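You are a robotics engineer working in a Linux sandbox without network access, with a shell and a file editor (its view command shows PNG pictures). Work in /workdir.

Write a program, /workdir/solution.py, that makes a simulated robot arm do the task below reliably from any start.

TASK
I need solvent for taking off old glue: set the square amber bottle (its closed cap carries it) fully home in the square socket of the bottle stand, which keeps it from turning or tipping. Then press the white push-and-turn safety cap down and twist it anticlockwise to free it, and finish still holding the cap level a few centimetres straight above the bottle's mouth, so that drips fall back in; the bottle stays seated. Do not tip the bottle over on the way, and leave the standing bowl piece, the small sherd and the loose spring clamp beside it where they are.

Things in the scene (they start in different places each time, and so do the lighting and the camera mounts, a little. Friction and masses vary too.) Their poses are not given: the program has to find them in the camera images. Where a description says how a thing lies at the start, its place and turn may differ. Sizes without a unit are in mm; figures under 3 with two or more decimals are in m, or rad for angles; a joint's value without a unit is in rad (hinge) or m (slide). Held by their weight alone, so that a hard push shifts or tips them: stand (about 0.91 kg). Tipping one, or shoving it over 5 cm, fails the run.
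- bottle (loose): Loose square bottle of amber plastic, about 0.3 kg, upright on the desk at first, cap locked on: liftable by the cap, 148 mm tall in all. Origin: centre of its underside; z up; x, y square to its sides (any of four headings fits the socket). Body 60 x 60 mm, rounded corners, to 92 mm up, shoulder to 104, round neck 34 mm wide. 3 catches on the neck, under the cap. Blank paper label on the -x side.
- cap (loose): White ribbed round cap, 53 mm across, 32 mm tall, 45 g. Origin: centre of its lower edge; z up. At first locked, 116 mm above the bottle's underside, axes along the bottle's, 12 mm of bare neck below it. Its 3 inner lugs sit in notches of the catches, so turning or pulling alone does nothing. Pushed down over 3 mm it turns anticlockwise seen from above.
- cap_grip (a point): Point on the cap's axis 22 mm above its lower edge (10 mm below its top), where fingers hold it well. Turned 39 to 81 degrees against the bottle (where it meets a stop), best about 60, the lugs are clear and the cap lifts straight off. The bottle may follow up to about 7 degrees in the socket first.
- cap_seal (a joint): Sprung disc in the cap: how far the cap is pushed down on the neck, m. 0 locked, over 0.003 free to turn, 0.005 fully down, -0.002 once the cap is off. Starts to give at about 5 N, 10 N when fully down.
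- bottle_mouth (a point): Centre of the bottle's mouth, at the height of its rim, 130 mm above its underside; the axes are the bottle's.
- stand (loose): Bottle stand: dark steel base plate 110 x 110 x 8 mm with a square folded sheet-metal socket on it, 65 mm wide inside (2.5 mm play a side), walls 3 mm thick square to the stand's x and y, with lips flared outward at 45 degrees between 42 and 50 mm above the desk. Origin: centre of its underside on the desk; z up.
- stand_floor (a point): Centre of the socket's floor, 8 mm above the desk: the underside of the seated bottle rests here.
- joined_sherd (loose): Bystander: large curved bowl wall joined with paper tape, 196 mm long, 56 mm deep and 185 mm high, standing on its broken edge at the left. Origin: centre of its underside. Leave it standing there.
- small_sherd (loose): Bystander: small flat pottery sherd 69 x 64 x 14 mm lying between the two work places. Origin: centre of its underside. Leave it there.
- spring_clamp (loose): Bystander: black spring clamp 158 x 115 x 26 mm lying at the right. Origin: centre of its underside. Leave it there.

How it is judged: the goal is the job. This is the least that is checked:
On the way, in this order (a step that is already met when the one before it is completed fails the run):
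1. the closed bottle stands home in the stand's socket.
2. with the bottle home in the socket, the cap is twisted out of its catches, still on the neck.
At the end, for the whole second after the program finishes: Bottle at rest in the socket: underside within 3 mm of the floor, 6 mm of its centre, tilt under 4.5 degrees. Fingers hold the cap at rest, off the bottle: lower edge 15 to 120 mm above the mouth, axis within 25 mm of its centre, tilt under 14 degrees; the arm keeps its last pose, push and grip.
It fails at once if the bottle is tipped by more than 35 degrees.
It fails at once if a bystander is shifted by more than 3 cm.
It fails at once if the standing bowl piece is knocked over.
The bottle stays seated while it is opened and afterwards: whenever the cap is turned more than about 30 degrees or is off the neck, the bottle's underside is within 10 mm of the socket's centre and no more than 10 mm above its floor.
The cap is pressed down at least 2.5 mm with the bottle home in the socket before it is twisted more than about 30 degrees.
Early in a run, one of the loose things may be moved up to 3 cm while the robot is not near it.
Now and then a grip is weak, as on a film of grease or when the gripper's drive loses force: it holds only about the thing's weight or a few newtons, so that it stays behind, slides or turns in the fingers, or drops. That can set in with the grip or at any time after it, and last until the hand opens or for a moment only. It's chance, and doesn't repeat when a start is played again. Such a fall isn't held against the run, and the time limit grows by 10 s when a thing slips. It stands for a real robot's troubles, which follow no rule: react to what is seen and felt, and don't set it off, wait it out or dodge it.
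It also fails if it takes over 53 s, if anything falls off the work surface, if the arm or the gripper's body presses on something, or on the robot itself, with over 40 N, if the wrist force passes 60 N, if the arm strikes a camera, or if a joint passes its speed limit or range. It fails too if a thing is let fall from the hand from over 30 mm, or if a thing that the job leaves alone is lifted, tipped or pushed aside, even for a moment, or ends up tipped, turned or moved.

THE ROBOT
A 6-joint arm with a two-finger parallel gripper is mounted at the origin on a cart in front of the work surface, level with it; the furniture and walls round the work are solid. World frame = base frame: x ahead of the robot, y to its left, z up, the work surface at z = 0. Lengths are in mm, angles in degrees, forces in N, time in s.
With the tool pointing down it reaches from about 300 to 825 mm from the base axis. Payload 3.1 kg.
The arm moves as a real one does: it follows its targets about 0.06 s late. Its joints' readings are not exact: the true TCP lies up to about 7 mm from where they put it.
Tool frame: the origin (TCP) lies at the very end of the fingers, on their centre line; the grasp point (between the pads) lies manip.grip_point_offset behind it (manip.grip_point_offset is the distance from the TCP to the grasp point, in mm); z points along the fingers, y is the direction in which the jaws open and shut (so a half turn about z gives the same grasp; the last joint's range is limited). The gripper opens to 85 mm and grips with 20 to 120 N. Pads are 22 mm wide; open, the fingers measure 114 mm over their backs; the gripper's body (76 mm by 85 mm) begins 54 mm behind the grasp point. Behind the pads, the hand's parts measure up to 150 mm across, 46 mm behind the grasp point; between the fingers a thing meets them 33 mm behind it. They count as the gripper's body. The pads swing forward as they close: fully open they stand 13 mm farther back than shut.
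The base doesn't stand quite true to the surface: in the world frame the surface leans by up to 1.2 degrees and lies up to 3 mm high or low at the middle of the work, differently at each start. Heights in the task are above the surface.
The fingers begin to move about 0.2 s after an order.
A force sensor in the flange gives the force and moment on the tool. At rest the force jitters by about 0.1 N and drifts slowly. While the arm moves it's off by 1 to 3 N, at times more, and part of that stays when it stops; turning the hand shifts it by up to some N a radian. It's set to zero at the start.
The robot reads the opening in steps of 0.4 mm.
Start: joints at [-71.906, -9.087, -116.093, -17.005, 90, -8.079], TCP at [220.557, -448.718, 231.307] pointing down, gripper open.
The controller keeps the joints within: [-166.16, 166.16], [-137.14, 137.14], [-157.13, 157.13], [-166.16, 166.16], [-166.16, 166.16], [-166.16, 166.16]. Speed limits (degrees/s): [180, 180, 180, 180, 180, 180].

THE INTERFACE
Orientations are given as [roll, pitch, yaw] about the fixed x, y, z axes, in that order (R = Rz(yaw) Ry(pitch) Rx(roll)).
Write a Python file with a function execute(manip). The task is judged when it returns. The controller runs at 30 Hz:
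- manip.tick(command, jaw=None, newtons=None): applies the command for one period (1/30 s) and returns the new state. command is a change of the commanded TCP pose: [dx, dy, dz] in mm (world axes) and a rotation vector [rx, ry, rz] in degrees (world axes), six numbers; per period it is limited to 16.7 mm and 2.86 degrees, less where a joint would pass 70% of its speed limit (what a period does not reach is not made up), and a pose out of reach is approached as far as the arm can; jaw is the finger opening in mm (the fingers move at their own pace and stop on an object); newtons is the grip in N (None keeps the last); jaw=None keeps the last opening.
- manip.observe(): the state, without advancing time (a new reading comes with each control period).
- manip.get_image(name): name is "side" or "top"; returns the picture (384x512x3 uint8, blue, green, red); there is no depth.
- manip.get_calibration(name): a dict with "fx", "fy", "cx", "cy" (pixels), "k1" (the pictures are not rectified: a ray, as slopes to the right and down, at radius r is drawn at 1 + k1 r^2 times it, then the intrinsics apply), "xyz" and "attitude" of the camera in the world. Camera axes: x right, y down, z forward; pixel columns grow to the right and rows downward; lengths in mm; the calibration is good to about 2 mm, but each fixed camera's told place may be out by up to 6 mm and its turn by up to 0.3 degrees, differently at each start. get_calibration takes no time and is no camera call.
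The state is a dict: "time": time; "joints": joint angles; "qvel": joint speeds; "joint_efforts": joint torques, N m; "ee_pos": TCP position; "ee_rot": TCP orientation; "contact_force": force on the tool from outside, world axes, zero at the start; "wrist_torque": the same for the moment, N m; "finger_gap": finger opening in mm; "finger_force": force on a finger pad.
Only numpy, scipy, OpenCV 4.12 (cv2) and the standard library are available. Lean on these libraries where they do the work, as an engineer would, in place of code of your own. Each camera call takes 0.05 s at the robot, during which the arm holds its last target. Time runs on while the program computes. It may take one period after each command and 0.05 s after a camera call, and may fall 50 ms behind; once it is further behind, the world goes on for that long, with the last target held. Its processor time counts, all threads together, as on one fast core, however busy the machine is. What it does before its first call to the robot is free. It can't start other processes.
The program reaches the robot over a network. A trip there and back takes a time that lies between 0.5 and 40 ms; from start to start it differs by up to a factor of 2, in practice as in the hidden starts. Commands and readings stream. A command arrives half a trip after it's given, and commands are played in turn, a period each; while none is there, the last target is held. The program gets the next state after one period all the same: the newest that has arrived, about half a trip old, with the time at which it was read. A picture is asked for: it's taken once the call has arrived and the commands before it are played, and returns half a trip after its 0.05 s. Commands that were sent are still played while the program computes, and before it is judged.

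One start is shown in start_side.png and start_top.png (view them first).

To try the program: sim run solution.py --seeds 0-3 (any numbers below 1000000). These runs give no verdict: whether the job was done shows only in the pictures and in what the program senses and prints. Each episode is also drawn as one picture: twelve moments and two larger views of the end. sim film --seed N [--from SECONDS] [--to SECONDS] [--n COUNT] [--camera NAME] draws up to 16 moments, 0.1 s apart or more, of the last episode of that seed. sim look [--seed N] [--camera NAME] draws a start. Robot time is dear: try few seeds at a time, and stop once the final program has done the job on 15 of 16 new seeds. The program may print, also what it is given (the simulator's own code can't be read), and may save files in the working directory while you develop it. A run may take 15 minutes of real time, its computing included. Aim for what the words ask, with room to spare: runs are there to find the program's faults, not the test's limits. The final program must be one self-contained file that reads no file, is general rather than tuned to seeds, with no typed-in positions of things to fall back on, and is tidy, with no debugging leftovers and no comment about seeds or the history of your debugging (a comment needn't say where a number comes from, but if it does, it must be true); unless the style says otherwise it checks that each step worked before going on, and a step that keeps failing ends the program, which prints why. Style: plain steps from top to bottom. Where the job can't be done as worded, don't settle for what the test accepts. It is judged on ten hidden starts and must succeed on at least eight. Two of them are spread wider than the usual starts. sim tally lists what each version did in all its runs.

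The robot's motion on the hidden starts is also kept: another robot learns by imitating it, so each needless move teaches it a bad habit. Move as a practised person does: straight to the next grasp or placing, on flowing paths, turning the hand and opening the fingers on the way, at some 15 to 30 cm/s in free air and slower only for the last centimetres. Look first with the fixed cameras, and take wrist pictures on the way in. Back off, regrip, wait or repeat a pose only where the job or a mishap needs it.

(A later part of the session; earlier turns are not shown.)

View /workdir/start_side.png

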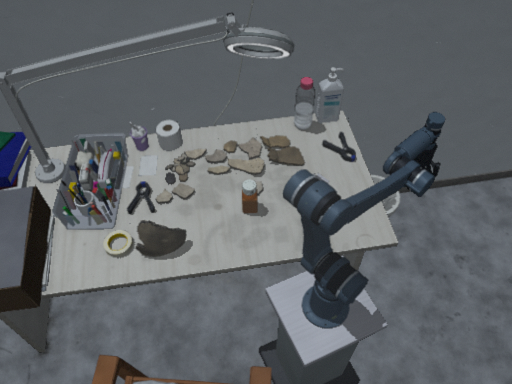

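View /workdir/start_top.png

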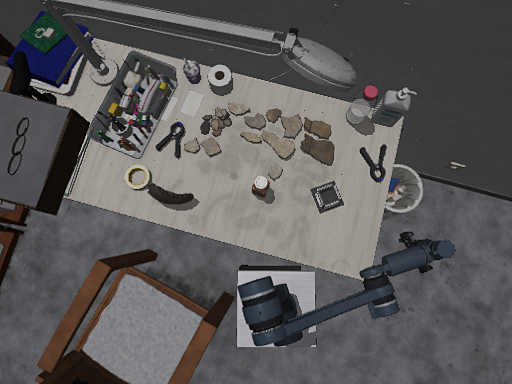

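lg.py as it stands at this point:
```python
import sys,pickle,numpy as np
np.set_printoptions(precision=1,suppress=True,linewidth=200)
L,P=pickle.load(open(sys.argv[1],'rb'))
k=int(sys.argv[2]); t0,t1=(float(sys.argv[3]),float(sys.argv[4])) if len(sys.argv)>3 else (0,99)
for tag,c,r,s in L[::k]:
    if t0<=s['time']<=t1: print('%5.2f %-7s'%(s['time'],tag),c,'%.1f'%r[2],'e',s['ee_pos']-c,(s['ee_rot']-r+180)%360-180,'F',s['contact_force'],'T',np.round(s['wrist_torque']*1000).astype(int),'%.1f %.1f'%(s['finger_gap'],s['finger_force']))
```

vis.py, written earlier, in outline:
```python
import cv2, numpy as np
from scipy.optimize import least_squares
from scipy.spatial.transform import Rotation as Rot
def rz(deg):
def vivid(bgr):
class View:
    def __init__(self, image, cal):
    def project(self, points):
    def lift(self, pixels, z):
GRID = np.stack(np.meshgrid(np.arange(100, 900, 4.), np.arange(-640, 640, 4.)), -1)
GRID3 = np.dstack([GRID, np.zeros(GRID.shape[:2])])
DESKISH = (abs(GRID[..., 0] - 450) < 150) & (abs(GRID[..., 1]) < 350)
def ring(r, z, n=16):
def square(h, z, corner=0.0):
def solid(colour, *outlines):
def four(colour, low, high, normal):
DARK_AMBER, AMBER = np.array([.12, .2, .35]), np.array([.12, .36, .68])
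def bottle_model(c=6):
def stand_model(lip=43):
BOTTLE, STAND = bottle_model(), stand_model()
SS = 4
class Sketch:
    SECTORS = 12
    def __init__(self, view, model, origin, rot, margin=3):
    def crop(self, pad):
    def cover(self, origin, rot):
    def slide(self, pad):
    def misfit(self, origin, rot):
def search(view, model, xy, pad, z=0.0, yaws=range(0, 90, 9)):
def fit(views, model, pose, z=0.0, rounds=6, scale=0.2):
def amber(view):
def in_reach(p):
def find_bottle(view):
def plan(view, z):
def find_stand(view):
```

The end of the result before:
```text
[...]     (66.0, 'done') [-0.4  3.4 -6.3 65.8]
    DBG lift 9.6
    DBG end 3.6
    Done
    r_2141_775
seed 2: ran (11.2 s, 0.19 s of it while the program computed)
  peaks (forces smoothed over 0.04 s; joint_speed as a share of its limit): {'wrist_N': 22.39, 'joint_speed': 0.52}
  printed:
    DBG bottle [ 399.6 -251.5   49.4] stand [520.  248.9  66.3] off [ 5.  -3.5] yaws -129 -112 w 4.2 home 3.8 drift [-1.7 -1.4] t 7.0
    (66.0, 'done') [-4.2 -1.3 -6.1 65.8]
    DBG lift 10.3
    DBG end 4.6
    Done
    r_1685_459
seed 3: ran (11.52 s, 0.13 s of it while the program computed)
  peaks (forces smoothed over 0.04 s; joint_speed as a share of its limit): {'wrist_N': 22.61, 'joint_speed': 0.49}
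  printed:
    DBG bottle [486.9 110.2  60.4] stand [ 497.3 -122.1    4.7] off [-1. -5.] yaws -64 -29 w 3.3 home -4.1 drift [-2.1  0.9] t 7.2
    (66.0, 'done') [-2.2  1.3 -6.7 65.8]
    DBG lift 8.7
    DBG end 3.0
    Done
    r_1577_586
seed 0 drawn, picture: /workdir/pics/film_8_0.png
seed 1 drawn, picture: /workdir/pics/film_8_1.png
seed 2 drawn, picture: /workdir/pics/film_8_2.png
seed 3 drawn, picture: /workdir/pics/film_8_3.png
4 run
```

```bash
cd /workdir; python3 lg.py data/r_1887_688.pkl 2; cat > ends.py <<'E'
import sys,pickle
from vis import *
r=[]
for f in sys.argv[1:]:
    L,P=pickle.load(open(f,'rb')); b,n,im,c,s=P[-2]
    v=View(im,c); c0=np.round(v.project(s['ee_pos']-[0,0,50])).astype(int)-[30,42]
    t=cv2.resize(np.clip(im[c0[1]:c0[1]+84,c0[0]:c0[0]+60]*1.4,0,255).astype(np.uint8),None,fx=6,fy=6,interpolation=cv2.INTER_CUBIC)
    cv2.putText(t,f[5:-4],(3,15),0,.6,(0,255,255)); r.append(t)
r+=[r[0]*0]*(-len(r)%4)
cv2.imwrite('v.png',np.vstack([np.hstack(r[i:i+4]) for i in range(0,len(r),4)]))
E
python3 ends.py $(ls -tr data/r_*)
```

View /workdir/v.png

```text
 0.27 85      [ 221.2 -448.2  230.8] -63.8 e [-0.5  3.9 -4.7] [0.3 0.8 0.1] F [-0.1 -0.3 -0. ] T [-1  8 -9] 85.6 0.0
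 0.33 85      [ 224.7 -445.6  228.2] -63.8 e [-3.6  1.1 -1.9] [0.2 0.7 0. ] F [-0.7 -0.5 -0. ] T [-39  17   2] 85.6 0.0
 0.40 85      [ 230.9 -441.   223.8] -63.8 e [-8.7 -3.8  2. ] [ 0.1  0.3 -0.4] F [-1.3 -1.3  1.8] T [-71  20   7] 85.6 0.0
 0.47 85      [ 240.1 -434.1  217.6] -63.8 e [-10.7  -5.7   3.8] [-0.1  0.3 -0.3] F [-0.6  0.1 -1. ] T [28 34  5] 85.2 0.0
 0.53 85      [ 252.4 -424.9  210.8] -63.8 e [-13.1  -7.6   5. ] [-0.2  0.2 -0.3] F [-1.7  0.3 -2.1] T [-32  89   4] 84.8 0.0
 0.60 85      [ 266.7 -414.2  205.4] -63.8 e [-14.3  -8.4   4.5] [-0.2  0.1 -0.3] F [-1.7 -0.8 -0.7] T [-24  24 -16] 84.8 0.0
 0.67 85      [ 281.4 -403.3  201.9] -63.8 e [-14.4  -8.6   3.6] [-0.2  0.1 -0.2] F [-0.9  0.4 -0.4] T [-7 40 -8] 84.8 0.0
 0.73 85      [ 296.3 -392.2  200.3] -63.8 e [-14.4  -8.8   2.6] [-0.2  0.  -0.2] F [-1.1 -0.5 -1.2] T [18 14 -2] 84.8 0.0
 0.80 85      [ 311.3 -381.   200. ] -63.8 e [-14.4  -8.9   1.6] [-0.2 -0.  -0.2] F [-1.1  0.3 -1.6] T [ 20  26 -16] 84.8 0.0
 0.87 85      [ 326.2 -369.8  200. ] -63.8 e [-14.4  -8.8   1.3] [-0.2 -0.  -0.2] F [-0.9 -1.1 -0.6] T [-2 22 -8] 84.8 0.0
 0.93 85      [ 341.2 -358.7  200. ] -63.8 e [-15.1  -7.8  -0.8] [-0.3  0.2 -0.2] F [-0.8 -0.7 -1.9] T [-9 40  3] 84.8 0.0
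 1.00 85      [ 356.1 -347.5  200. ] -63.8 e [-16.   -6.6  -3. ] [-0.3  0.4 -0.2] F [-0.5  0.4 -2. ] T [30 21  3] 84.8 0.0
 1.07 85      [ 371.1 -336.3  200. ] -63.8 e [-16.2  -6.6  -3.3] [-0.3  0.4 -0.2] F [-0.7  1.2 -0.3] T [-20  20 -15] 84.8 0.0
 1.13 85      [ 386.  -325.2  200. ] -63.8 e [-16.2  -6.9  -3.1] [-0.4  0.4 -0.2] F [ 0.1  1.  -0.9] T [14 29 17] 84.8 0.0
 1.25 85      [ 401. -314.  200.] -63.8 e [-11.7  -3.   -2.7] [-0.1  0.4  0.2] F [-1.2 -0.7  0.4] T [-47  59  -3] 84.8 0.0
 1.32 85      [ 416.  -302.8  200. ] -63.8 e [-16.9  -9.3  -2.5] [-0.4  0.3 -0.4] F [-5.7 -4.3 -1.4] T [-336  303   19] 84.8 0.0
 1.38 85      [ 430.9 -291.7  200. ] -63.8 e [-13.9  -5.5  -2.5] [-0.2  0.3  0.1] F [ 0.7  2.3 -0.6] T [29 -8 14] 84.8 0.0
 1.45 85      [ 444.9 -281.3  200. ] -63.8 e [-11.7  -2.7  -2.5] [-0.   0.4  0.3] F [-0.8 -1.4 -0.5] T [-33  74   2] 84.8 0.0
 1.52 85      [ 456.8 -272.4  200. ] -63.8 e [-10.6  -2.   -2.6] [-0.   0.4  0.3] F [ 0.2  1.1 -0.2] T [8 9 5] 84.8 0.0
 1.58 85      [ 467.1 -264.7  199. ] -63.8 e [-9.  -0.5 -1.6] [0.  0.4 0.4] F [0.  1.6 0.2] T [ 54 -10   3] 84.8 0.0
 1.65 85      [ 476.3 -257.8  194.3] -63.8 e [-7.9 -0.4  2. ] [0.1 0.3 0.3] F [0.8 1.3 1. ] T [ 37 -13   2] 84.8 0.0
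 1.72 85      [ 483.1 -252.7  187.2] -63.8 e [-6.   1.1  3.9] [0.1 0.3 0.3] F [ 0.8  1.7 -0. ] T [ 34 -32  -5] 84.8 0.0
 1.78 85      [ 486.8 -250.   180.7] -63.8 e [-3.6  2.8  3.4] [0.  0.4 0.4] F [-1.3  1.3 -1.3] T [ 72 -19  -7] 84.8 0.0
 1.85 85      [ 487.8 -249.3  176.3] -63.8 e [0.1 2.9 4.3] [0.2 0.1 0.3] F [ 0.7  0.4 -0.8] T [ 26 -12  -8] 84.8 0.0
 1.97 85      [ 487.4 -248.2  169.6] -63.8 e [2.4 0.6 7.7] [ 0.3 -0.2  0.2] F [0.7 0.2 1.1] T [12  5 16] 84.8 0.0
 2.03 85      [ 487.1 -247.8  161.6] -63.8 e [2.1 0.5 9. ] [ 0.3 -0.2  0.1] F [0.6 1.  0.3] T [44 34 15] 84.8 0.0
 2.10 85      [ 487.1 -247.8  153.6] -63.8 e [1.2 1.2 7.6] [ 0.2 -0.   0.1] F [-1.   0.4 -0.4] T [18 46  9] 84.8 0.0
 2.17 85      [ 487.1 -247.8  145.6] -63.8 e [1.2 1.  7.7] [ 0.2 -0.1  0.1] F [-0.6  0.4 -0.6] T [ 5 26 -5] 84.8 0.0
 2.23 85      [ 487.1 -247.8  137.6] -63.8 e [1.2 1.1 7.6] [ 0.2 -0.   0.1] F [-1.1  0.8 -0. ] T [30 31  8] 84.8 0.0
 2.30 85      [ 487.1 -247.8  129.7] -63.8 e [1.3 1.1 7.5] [ 0.2 -0.   0.1] F [-0.7  1.6  0.4] T [26 28 30] 84.8 0.0
 2.37 85      [ 487.1 -247.8  123.5] -63.8 e [1.1 1.1 5.8] [0.1 0.  0.1] F [-1.  -0.3 -1.6] T [-18  17  -3] 84.8 0.0
 2.43 0       [ 487.1 -247.8  119.5] -63.8 e [0.9 1.3 3.8] [0.1 0.  0.1] F [-0.3  0.5 -0.9] T [17 19 10] 84.8 0.0
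 2.50 0       [ 487.1 -247.8  117.5] -63.8 e [0.8 1.1 2.1] [0.1 0.  0.1] F [-0.4 -0.2 -1.4] T [ 2 13 -1] 84.8 0.0
 2.57 0       [ 487.1 -247.8  117.1] -63.8 e [0.7 1.  0.8] [0.1 0.  0.1] F [ 0.1 -0.1 -0.3] T [-1 -5 -3] 84.8 0.0
 2.63 0       [ 487.1 -247.8  117.1] -63.8 e [0.8 0.9 0.6] [ 0.1 -0.   0.1] F [ 0.1  0.2 -0.1] T [22  7 -1] 77.3 0.0
 2.70 0       [ 487.1 -247.8  117.1] -63.8 e [0.9 0.8 0.7] [ 0.1 -0.1  0.1] F [ 0.2  0.2 -0.4] T [14  7  9] 68.2 0.0
 2.77 0       [ 487.1 -247.8  117.1] -63.8 e [0.9 0.8 0.7] [ 0.1 -0.1  0.1] F [ 0.3  0.4 -0.5] T [8 9 3] 58.5 0.0
 2.83 0       [ 487.1 -247.8  117.1] -63.8 e [ 0.3 -0.7  1.2] [-0.2 -0.3  0.1] F [-1.2  0.7  3.7] T [196 228   2] 51.3 62.1
 2.90 0       [ 487.1 -247.8  117.1] -63.8 e [ 0.3 -0.8  1.3] [-0.2 -0.3  0.1] F [ 0.2 -0.7  1.4] T [-16 -89   4] 51.3 63.2
 3.02 0       [ 487.1 -247.8  120.1] -63.8 e [ 0.3 -0.8 -1.8] [-0.2 -0.3  0.1] F [-0.1 -0.6  2.2] T [-27 -18  -9] 51.3 63.3
 3.08 0       [ 487.1 -247.8  127.1] -63.8 e [-1.2  0.3 -8.7] [-0.3  0.   0.1] F [ 2.6 -0.3  1. ] T [-217 -385    5] 51.3 63.1
 3.15 0       [ 487.1 -247.8  138.1] -63.8 e [ -4.8   2.5 -17.9] [-0.7  0.8  0. ] F [-1.2  0.3 -7.3] T [113 240 -14] 51.3 63.0
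 3.22 0       [ 487.1 -247.8  152.6] -63.8 e [ -5.4   3.  -22.4] [-0.8  1.   0. ] F [-1.  -0.7 -4.8] T [ 4 40 11] 51.3 63.0
 3.28 0       [ 487.2 -246.8  166.3] -63.5 e [ -4.2   1.2 -20.2] [-0.6  0.7 -0.3] F [ 0.5 -0.2 -3.6] T [-12 -47  -3] 51.3 63.1
 3.35 0       [ 487.4 -242.   179. ] -61.8 e [ -4.3  -3.7 -18.1] [-0.6  0.6 -1.6] F [-0.6 -2.2 -2.9] T [-88 -30  14] 51.3 63.1
 3.42 0       [ 487.8 -233.4  190.1] -58.8 e [ -6.1 -10.3 -17. ] [-0.6  0.6 -3.1] F [-1.9 -0.7 -3.2] T [-54   8  -9] 51.3 63.1
 3.48 0       [ 488.3 -221.6  199.1] -54.8 e [ -7.7 -16.3 -15.3] [-0.7  0.5 -4.1] F [-2.6 -1.6 -3.7] T [-547  307   10] 51.3 63.2
 3.55 0       [ 489.  -207.4  204.9] -50.8 e [ -5.9 -16.  -12.4] [-0.2  0.7 -4.1] F [-1.2  1.3 -4.9] T [369  -5   7] 51.3 63.3
 3.62 0       [ 489.7 -191.7  207. ] -46.8 e [ -4.3 -18.7  -6.7] [-0.3  0.3 -4.1] F [-3.3 -1.5 -4.8] T [-86  92  27] 51.3 63.2
 3.68 0       [ 490.5 -174.7  205.2] -42.8 e [ -2.8 -21.2  -0.6] [-0.2 -0.1 -4.1] F [-2.8 -1.2 -0.7] T [-116   21   12] 51.3 63.3
 3.75 0       [ 491.3 -156.5  201.4] -38.8 e [ -4.  -21.8  -0.3] [-0.4  0.3 -4.1] F [-4.7 -0.4 -3.7] T [-45 173  36] 51.3 63.3
 3.82 0       [ 492.1 -137.9  199.5] -34.8 e [ -5.1 -21.3  -4. ] [-0.5  0.7 -4.1] F [-3.3 -0.4 -5.2] T [ 14 174  -6] 51.3 63.2
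 3.88 0       [ 493.  -119.3  199. ] -30.8 e [ -4.8 -21.5  -5.2] [-0.5  0.7 -4.1] F [-4.4 -0.9 -4.5] T [-32 164  23] 51.3 63.2
 3.95 0       [ 493.8 -100.7  199. ] -27.4 e [ -4.3 -21.6  -5. ] [-0.5  0.6 -3.7] F [-6.8 -0.2 -4.3] T [-10 216  36] 51.3 63.2
 4.02 0       [494.7 -82.  199. ] -24.9 e [ -3.7 -21.8  -4.7] [-0.4  0.6 -3.1] F [-7.9  1.  -2.9] T [  8 240  43] 51.3 63.2
 4.14 0       [495.7 -63.4 199. ] -23.2 e [-1.4 -7.7 -4.1] [ 0.2  0.6 -0.9] F [-6.7  7.5 -4.8] T [1382   58   41] 51.3 63.4
 4.21 0       [497.  -44.8 199. ] -22.4 e [ -3.2 -24.   -3.5] [-0.6  0.4 -1.5] F [-10.9 -21.6  -3.7] T [-2334   788    62] 51.3 63.9
 4.28 0       [498.3 -26.1 199. ] -22.2 e [ -2.5 -21.8  -3.4] [-0.5  0.3 -0.9] F [-6.7 -1.3 -2.7] T [-323   29   48] 51.3 64.1
 4.34 0       [499.5  -7.5 199. ] -22.2 e [ -1.9 -16.9  -3.5] [-0.   0.4 -0.4] F [-9.6 -2.5 -5.2] T [-90 430  61] 51.3 64.4
 4.41 0       [500.8  11.1 199. ] -22.2 e [ -2.3 -15.6  -3.1] [ 0.1  0.4 -0.2] F [-8.6  2.4 -2.8] T [556 189  36] 51.3 64.5
 4.47 0       [502.   29.3 199. ] -22.2 e [ -4.  -16.7  -4. ] [-0.4  0.4 -0.2] F [-7.2 -0.7 -3.9] T [-111  221   43] 51.3 64.4
 4.54 0       [503.1  45.2 199. ] -22.2 e [ -5.2 -14.1  -5.6] [-0.4  0.6 -0.2] F [-7.7  0.7 -5.1] T [-12 332  62] 51.3 64.4
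 4.61 0       [504.   58.5 199. ] -22.2 e [ -5.3 -11.1  -5.7] [-0.2  0.7 -0.1] F [-9.  -0.2 -3.5] T [-79 402  55] 51.3 64.4
 4.67 0       [504.7  69.6 198. ] -22.2 e [-5.  -9.8 -4.5] [-0.1  0.7 -0.1] F [-8.4 -1.6 -3.6] T [ 37 266  59] 51.3 64.5
 4.74 0       [505.3  78.1 194.9] -22.2 e [-4.3 -7.6 -2.3] [-0.1  0.6 -0.1] F [-7.8 -1.6 -2.8] T [ 55 207  59] 51.3 64.5
 4.81 0       [505.7  83.8 193.3] -22.2 e [-4.1 -5.5 -3.5] [-0.1  0.6 -0.1] F [-8.8 -1.5 -4.5] T [ 19 311  44] 51.3 64.4
 4.92 0       [505.5  87.3 192. ] -22.2 e [-2.  -2.2 -2. ] [-0.1  0.4 -0.1] F [-8.4 -0.8 -3.7] T [-10 347  58] 51.3 64.4
 4.99 0       [504.4  89.7 189. ] -22.2 e [ 0.4 -3.5  1.6] [-0.   0.1 -0.2] F [-8.2 -1.9 -4.1] T [-91 296  42] 51.3 64.4
 5.06 0       [503.7  90.8 185.6] -22.2 e [ 2.6 -2.4  5.4] [ 0.1 -0.3 -0.2] F [-7.4 -2.  -3.3] T [-21 200  37] 51.3 64.5
 5.12 0       [503.4  90.8 181.9] -22.2 e [2.8 0.2 6.7] [ 0.2 -0.4  0. ] F [-9.2 -1.1 -3.3] T [-53 231  50] 51.3 64.4
 5.19 0       [503.2  90.8 178.2] -22.2 e [1.7 0.2 5. ] [ 0.1 -0.2  0. ] F [-9.2 -3.4 -3.6] T [-118  313   29] 51.3 64.4
 5.26 0       [502.9  90.8 174.6] -22.2 e [ 1.3 -0.1  4.2] [ 0.  -0.1  0. ] F [-8.1 -2.1 -3.2] T [-40 307  60] 51.3 64.4
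 5.33 0       [502.6  90.7 170.9] -22.2 e [ 1.1 -0.   3.8] [ 0.  -0.1  0. ] F [-8.2 -0.8 -5.1] T [-22 282  42] 51.3 64.4
 5.39 0       [502.2  90.7 167.2] -22.2 e [ 0.8 -0.   3.4] [-0.  -0.1  0. ] F [-8.3 -0.5 -3.8] T [-28 256  55] 51.3 64.4
 5.46 0       [502.   90.7 163.6] -22.2 e [ 0.6 -0.   3.2] [-0.  -0.1  0. ] F [-8.7 -1.8 -3.2] T [-47 286  40] 51.3 64.4
 5.53 0       [501.7  90.6 159.9] -22.2 e [ 0.9 -0.6  3.5] [-0.1 -0.2  0. ] F [-7.6 -1.8 -2.5] T [-104  128   45] 51.3 64.5
 5.59 0       [501.6  90.5 156.2] -22.2 e [ 0.5 -1.   3.1] [-0.3 -0.2  0. ] F [-8.6 -1.  -3.3] T [-93  81  69] 51.3 64.4
 5.66 0       [501.5  90.3 152.6] -22.2 e [ 0.3 -0.9  3. ] [-0.3 -0.2  0. ] F [-7.1 -1.7 -3.2] T [-174   44   71] 51.3 64.4
 5.72 0       [501.5  90.2 148.9] -22.2 e [ 0.3 -0.7  3. ] [-0.3 -0.2  0. ] F [-6.1 -2.7 -2.6] T [-191  -11   48] 51.3 64.4
 5.79 0       [501.5  90.  145.2] -22.2 e [ 0.2 -0.2  2.9] [-0.2 -0.1  0. ] F [-6.9 -2.1 -3.1] T [-196  -25   68] 51.3 64.4
 5.86 0       [501.5  89.9 141.6] -22.2 e [0.1 0.1 2.9] [-0.1 -0.1  0. ] F [-6.6 -1.9 -3.2] T [-229  -70   71] 51.3 64.4
 5.92 0       [501.6  89.6 137.9] -22.2 e [0.  0.5 2.9] [-0.1 -0.1  0. ] F [-6.3 -2.4 -2.6] T [-264  -99   90] 51.3 64.4
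 5.99 0       [501.7  89.3 134.2] -22.2 e [-0.1  0.9  2.9] [-0.1 -0.1  0. ] F [-6.2 -1.  -2.8] T [-250 -116   99] 51.3 64.5
 6.06 0       [501.8  89.1 130.6] -22.2 e [-0.1  1.3  2.8] [-0.1 -0.1 -0. ] F [-6.5 -1.2 -3.4] T [-206 -131   92] 51.3 64.5
 6.12 0       [501.9  88.8 126.9] -22.2 e [0.  1.1 3. ] [-0.  -0.1  0. ] F [-9.8 -0.9  3. ] T [-63 468  59] 51.3 65.3
 6.19 0       [501.5  88.7 124.4] -22.2 e [1.8 1.3 4. ] [ 0.2 -0.3  0. ] F [-8.8 -1.7  6.7] T [  1 477  62] 51.3 65.4
 6.26 0       [501.   88.7 123.2] -22.2 e [2.2 1.3 3.6] [ 0.3 -0.3  0. ] F [-7.5 -1.6  7.2] T [-21 139  80] 51.3 65.6
 6.33 0       [500.9  88.7 122.1] -22.2 e [2.3 1.4 4. ] [ 0.3 -0.4  0. ] F [-8.3 -1.1  8.6] T [-10 273  72] 51.3 65.7
 6.39 0       [500.5  88.6 121.1] -22.2 e [2.7 1.4 4.4] [ 0.3 -0.5  0. ] F [-7.5 -1.2  9.2] T [-36 228  68] 51.3 65.7
 6.46 0       [500.3  88.6 120.1] -22.2 e [3.  1.5 5. ] [ 0.4 -0.5  0. ] F [-11.   -1.4  13.7] T [-77 845  83] 51.3 66.1
 6.53 0       [499.3  88.5 119.3] -22.2 e [4.2 1.5 5.8] [ 0.4 -0.7  0. ] F [-12.5  -1.6  17.7] T [-104 1140   78] 51.3 66.5
 6.59 0       [498.4  88.4 119.3] -21.2 e [5.  1.6 5.7] [ 0.4 -0.8 -0.7] F [-11.6  -1.   22.3] T [-47 951   1] 51.3 67.0
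 6.66 0       [497.8  88.4 119.4] -18.9 e [5.6 1.7 5.7] [ 0.5 -0.8 -1.8] F [-6.8 -0.3 20.4] T [  8 243  -1] 51.3 66.9
 6.72 0       [497.6  88.4 119.4] -15.4 e [5.6 1.8 5.7] [ 0.5 -0.9 -2.7] F [-6.7 -1.1 19.5] T [-17 108  11] 51.3 66.8
 6.79 0       [497.6  88.4 119.4] -11.7 e [5.6 1.9 5.6] [ 0.5 -0.9 -2.9] F [-9.5 -2.2 19.9] T [-21 300  -2] 51.3 66.8
 6.86 0       [497.4  88.3 119.4] -8.1 e [5.7 2.1 5.7] [ 0.4 -1.  -3. ] F [-8.9 -2.2 20.6] T [-30 270  14] 51.3 66.8
 6.92 0       [497.3  88.3 119.4] -4.4 e [5.7 2.2 5.7] [ 0.4 -1.  -3. ] F [-9.9 -2.4 20.2] T [-44 174  16] 51.3 66.8
 6.99 0       [497.2  88.3 119.4] -0.7 e [5.8 2.4 5.7] [ 0.4 -1.  -3. ] F [-9.1 -3.7 18.6] T [-66 104  25] 51.3 66.7
 7.06 0       [497.2  88.3 119.4] 2.9 e [5.8 2.6 5.7] [ 0.4 -1.1 -3. ] F [-10.4  -4.1  19.5] T [-73 159  24] 51.3 66.7
 7.12 0       [497.1  88.2 119.4] 6.6 e [5.8 2.8 5.7] [ 0.4 -1.1 -3. ] F [-11.   -3.4  20.3] T [ 41 203  24] 51.3 66.7
 7.19 0       [497.   88.3 119.4] 10.3 e [5.8 2.8 5.7] [ 0.3 -1.1 -3. ] F [-10.3  -3.8  19.2] T [ 85 154  25] 51.3 66.7
 7.26 0       [496.9  88.3 119.4] 13.9 e [5.8 2.8 5.7] [ 0.3 -1.1 -3. ] F [-10.5  -4.5  17.9] T [ 72 119  49] 51.3 66.7
 7.33 0       [496.9  88.3 119.4] 17.6 e [5.8 2.8 5.7] [ 0.2 -1.2 -3. ] F [-10.3  -6.3  18.3] T [ 12 154  59] 51.3 66.7
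 7.39 0       [496.9  88.3 119.4] 21.3 e [5.8 2.9 5.7] [ 0.2 -1.2 -3. ] F [-11.1  -6.   19.7] T [ 79 156  57] 51.3 66.7
 7.46 0       [496.8  88.3 119.4] 24.9 e [5.9 2.9 5.7] [ 0.1 -1.2 -3. ] F [-10.8  -6.2  18. ] T [111  91  73] 51.3 66.7
 7.53 0       [496.8  88.4 119.4] 28.6 e [5.9 2.9 5.7] [ 0.  -1.2 -3. ] F [-10.3  -6.6  18.3] T [135  80  62] 51.3 66.7
 7.59 0       [496.7  88.4 119.4] 32.3 e [5.9 3.  5.7] [-0.  -1.2 -3. ] F [-11.   -7.4  17.6] T [182 134  92] 51.3 66.7
 7.66 0       [496.7  88.5 119.4] 35.9 e [5.9 3.  5.7] [-0.1 -1.2 -3. ] F [-11.4  -8.2  18.1] T [210 121 107] 51.3 66.7
 7.72 0       [496.6  88.6 119.4] 39.0 e [6.  2.9 5.7] [-0.2 -1.2 -2.6] F [-11.6  -7.8  17. ] T [233 114 105] 51.3 66.7
 7.79 0       [496.6  88.7 119.4] 41.3 e [6.  2.8 5.7] [-0.2 -1.2 -2. ] F [-10.9  -8.1  18.1] T [233 123 101] 51.3 66.7
 7.86 0       [496.5  88.9 119.4] 42.8 e [6.  2.7 5.7] [-0.3 -1.2 -1.4] F [-10.2  -9.4  19. ] T [223  87 112] 51.3 66.7
 7.92 0       [496.4  89.  119.4] 43.6 e [6.  2.6 5.8] [-0.3 -1.2 -0.9] F [-10.7  -8.9  18.1] T [229 104  89] 51.3 66.7
 7.99 0       [496.4  89.1 121.1] 43.6 e [5.8 2.5 4.1] [-0.3 -1.2 -0.4] F [-10.8 -10.5  16.1] T [145 -12 135] 51.3 66.5
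 8.06 0       [496.4  89.1 122.7] 43.6 e [4.6 2.2 2.5] [-0.2 -1.  -0.3] F [ -9.9 -10.9  13.9] T [-98 -66 132] 51.3 66.3
 8.12 0       [496.4  89.1 124.4] 43.6 e [3.4 2.  0.9] [-0.  -0.8 -0.3] F [ -9.9 -11.6  11.1] T [-283 -193  108] 51.3 65.9
 8.19 0       [496.5  89.  126.1] 43.6 e [ 2.2  2.  -0.5] [ 0.1 -0.7 -0.3] F [ -7.9 -11.8   9.2] T [-364 -638   95] 51.3 65.7
 8.26 0       [497.   88.7 127.7] 43.6 e [ 1.   2.  -1.7] [ 0.2 -0.6 -0.3] F [ -8.6 -12.5   8.4] T [-357 -499  153] 51.3 65.7
 8.32 0       [497.4  88.5 129.4] 43.6 e [ 0.4  2.2 -2.6] [ 0.2 -0.5 -0.3] F [ -9.1 -13.1   7.8] T [-376 -522  144] 51.3 65.6
 8.39 0       [497.7  88.2 131.1] 43.6 e [-0.   2.5 -3.1] [ 0.3 -0.4 -0.3] F [ -9.7 -12.4   6.4] T [-389 -428  154] 51.3 65.5
 8.46 0       [498.   87.9 132.7] 43.6 e [-0.4  2.5 -3.8] [ 0.3 -0.4 -0.2] F [-10.2 -12.    5.4] T [-329 -308  160] 51.3 65.4
 8.53 0       [498.2  87.7 134.4] 43.6 e [-0.7  2.5 -4.3] [ 0.4 -0.3 -0.2] F [-10.4 -11.5   3.8] T [-320 -242  152] 51.3 65.3
 8.59 0       [498.3  87.7 139.1] 43.6 e [-1.5  2.3 -7.7] [ 0.5 -0.2 -0.2] F [-10.4 -12.    1.4] T [-357 -193  159] 51.3 65.2
 8.66 0       [498.2  87.7 146.9] 43.6 e [ -2.6   1.9 -11.2] [ 0.7  0.1 -0.2] F [-13.1 -13.7  -2.3] T [-433  316  169] 51.3 64.8
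 8.72 0       [498.2  87.7 154.9] 43.6 e [ -2.9   1.9 -11.9] [ 0.7  0.1 -0.2] F [-12.  -12.   -0.8] T [-389  332  170] 51.3 64.8
 8.79 0       [498.2  87.7 162.9] 43.6 e [ -2.5   1.9 -11.5] [ 0.6  0.1 -0.2] F [-12.8 -12.1  -1.1] T [-430  469  191] 51.3 64.8
 8.86 0       [498.2  87.7 170.2] 43.6 e [ -2.4   1.9 -10.7] [ 0.6  0.1 -0.2] F [-14.1 -12.3  -1.7] T [-417  454  172] 51.3 64.8
 8.93 0       [498.2  87.7 175.2] 43.6 e [-2.   2.  -8.6] [ 0.6 -0.  -0.2] F [-14.  -12.5   0.3] T [-427  435  170] 51.3 64.8
 8.99 0       [498.2  87.7 178.2] 43.6 e [-1.8  1.7 -6.4] [ 0.5  0.  -0.1] F [-14.  -13.    0.3] T [-429  468  166] 51.3 64.8
 9.06 0       [498.2  87.7 179.3] 43.6 e [-1.3  1.4 -4. ] [ 0.4  0.  -0.1] F [-14.9 -12.7  -0.8] T [-440  478  189] 51.3 64.8
 9.12 0       [498.2  87.7 179.3] 43.6 e [-1.   1.2 -2.4] [ 0.3  0.  -0. ] F [-13.9 -12.4  -0.6] T [-429  478  182] 51.3 64.8
 9.19 0       [498.2  87.7 179.3] 43.6 e [-1.   1.  -2.1] [ 0.2  0.1 -0. ] F [-13.9 -12.7  -1.1] T [-424  475  182] 51.3 64.8
 9.26 0       [498.2  87.7 179.3] 43.6 e [-0.8  0.8 -1.7] [0.2 0.1 0. ] F [-14.  -12.3  -0.7] T [-418  494  154] 51.3 64.8
 9.32 0       [498.2  87.7 179.3] 43.6 e [-0.6  0.5 -1.2] [ 0.1  0.  -0. ] F [-13.6 -12.1  -0.7] T [-406  473  161] 51.3 64.8
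```

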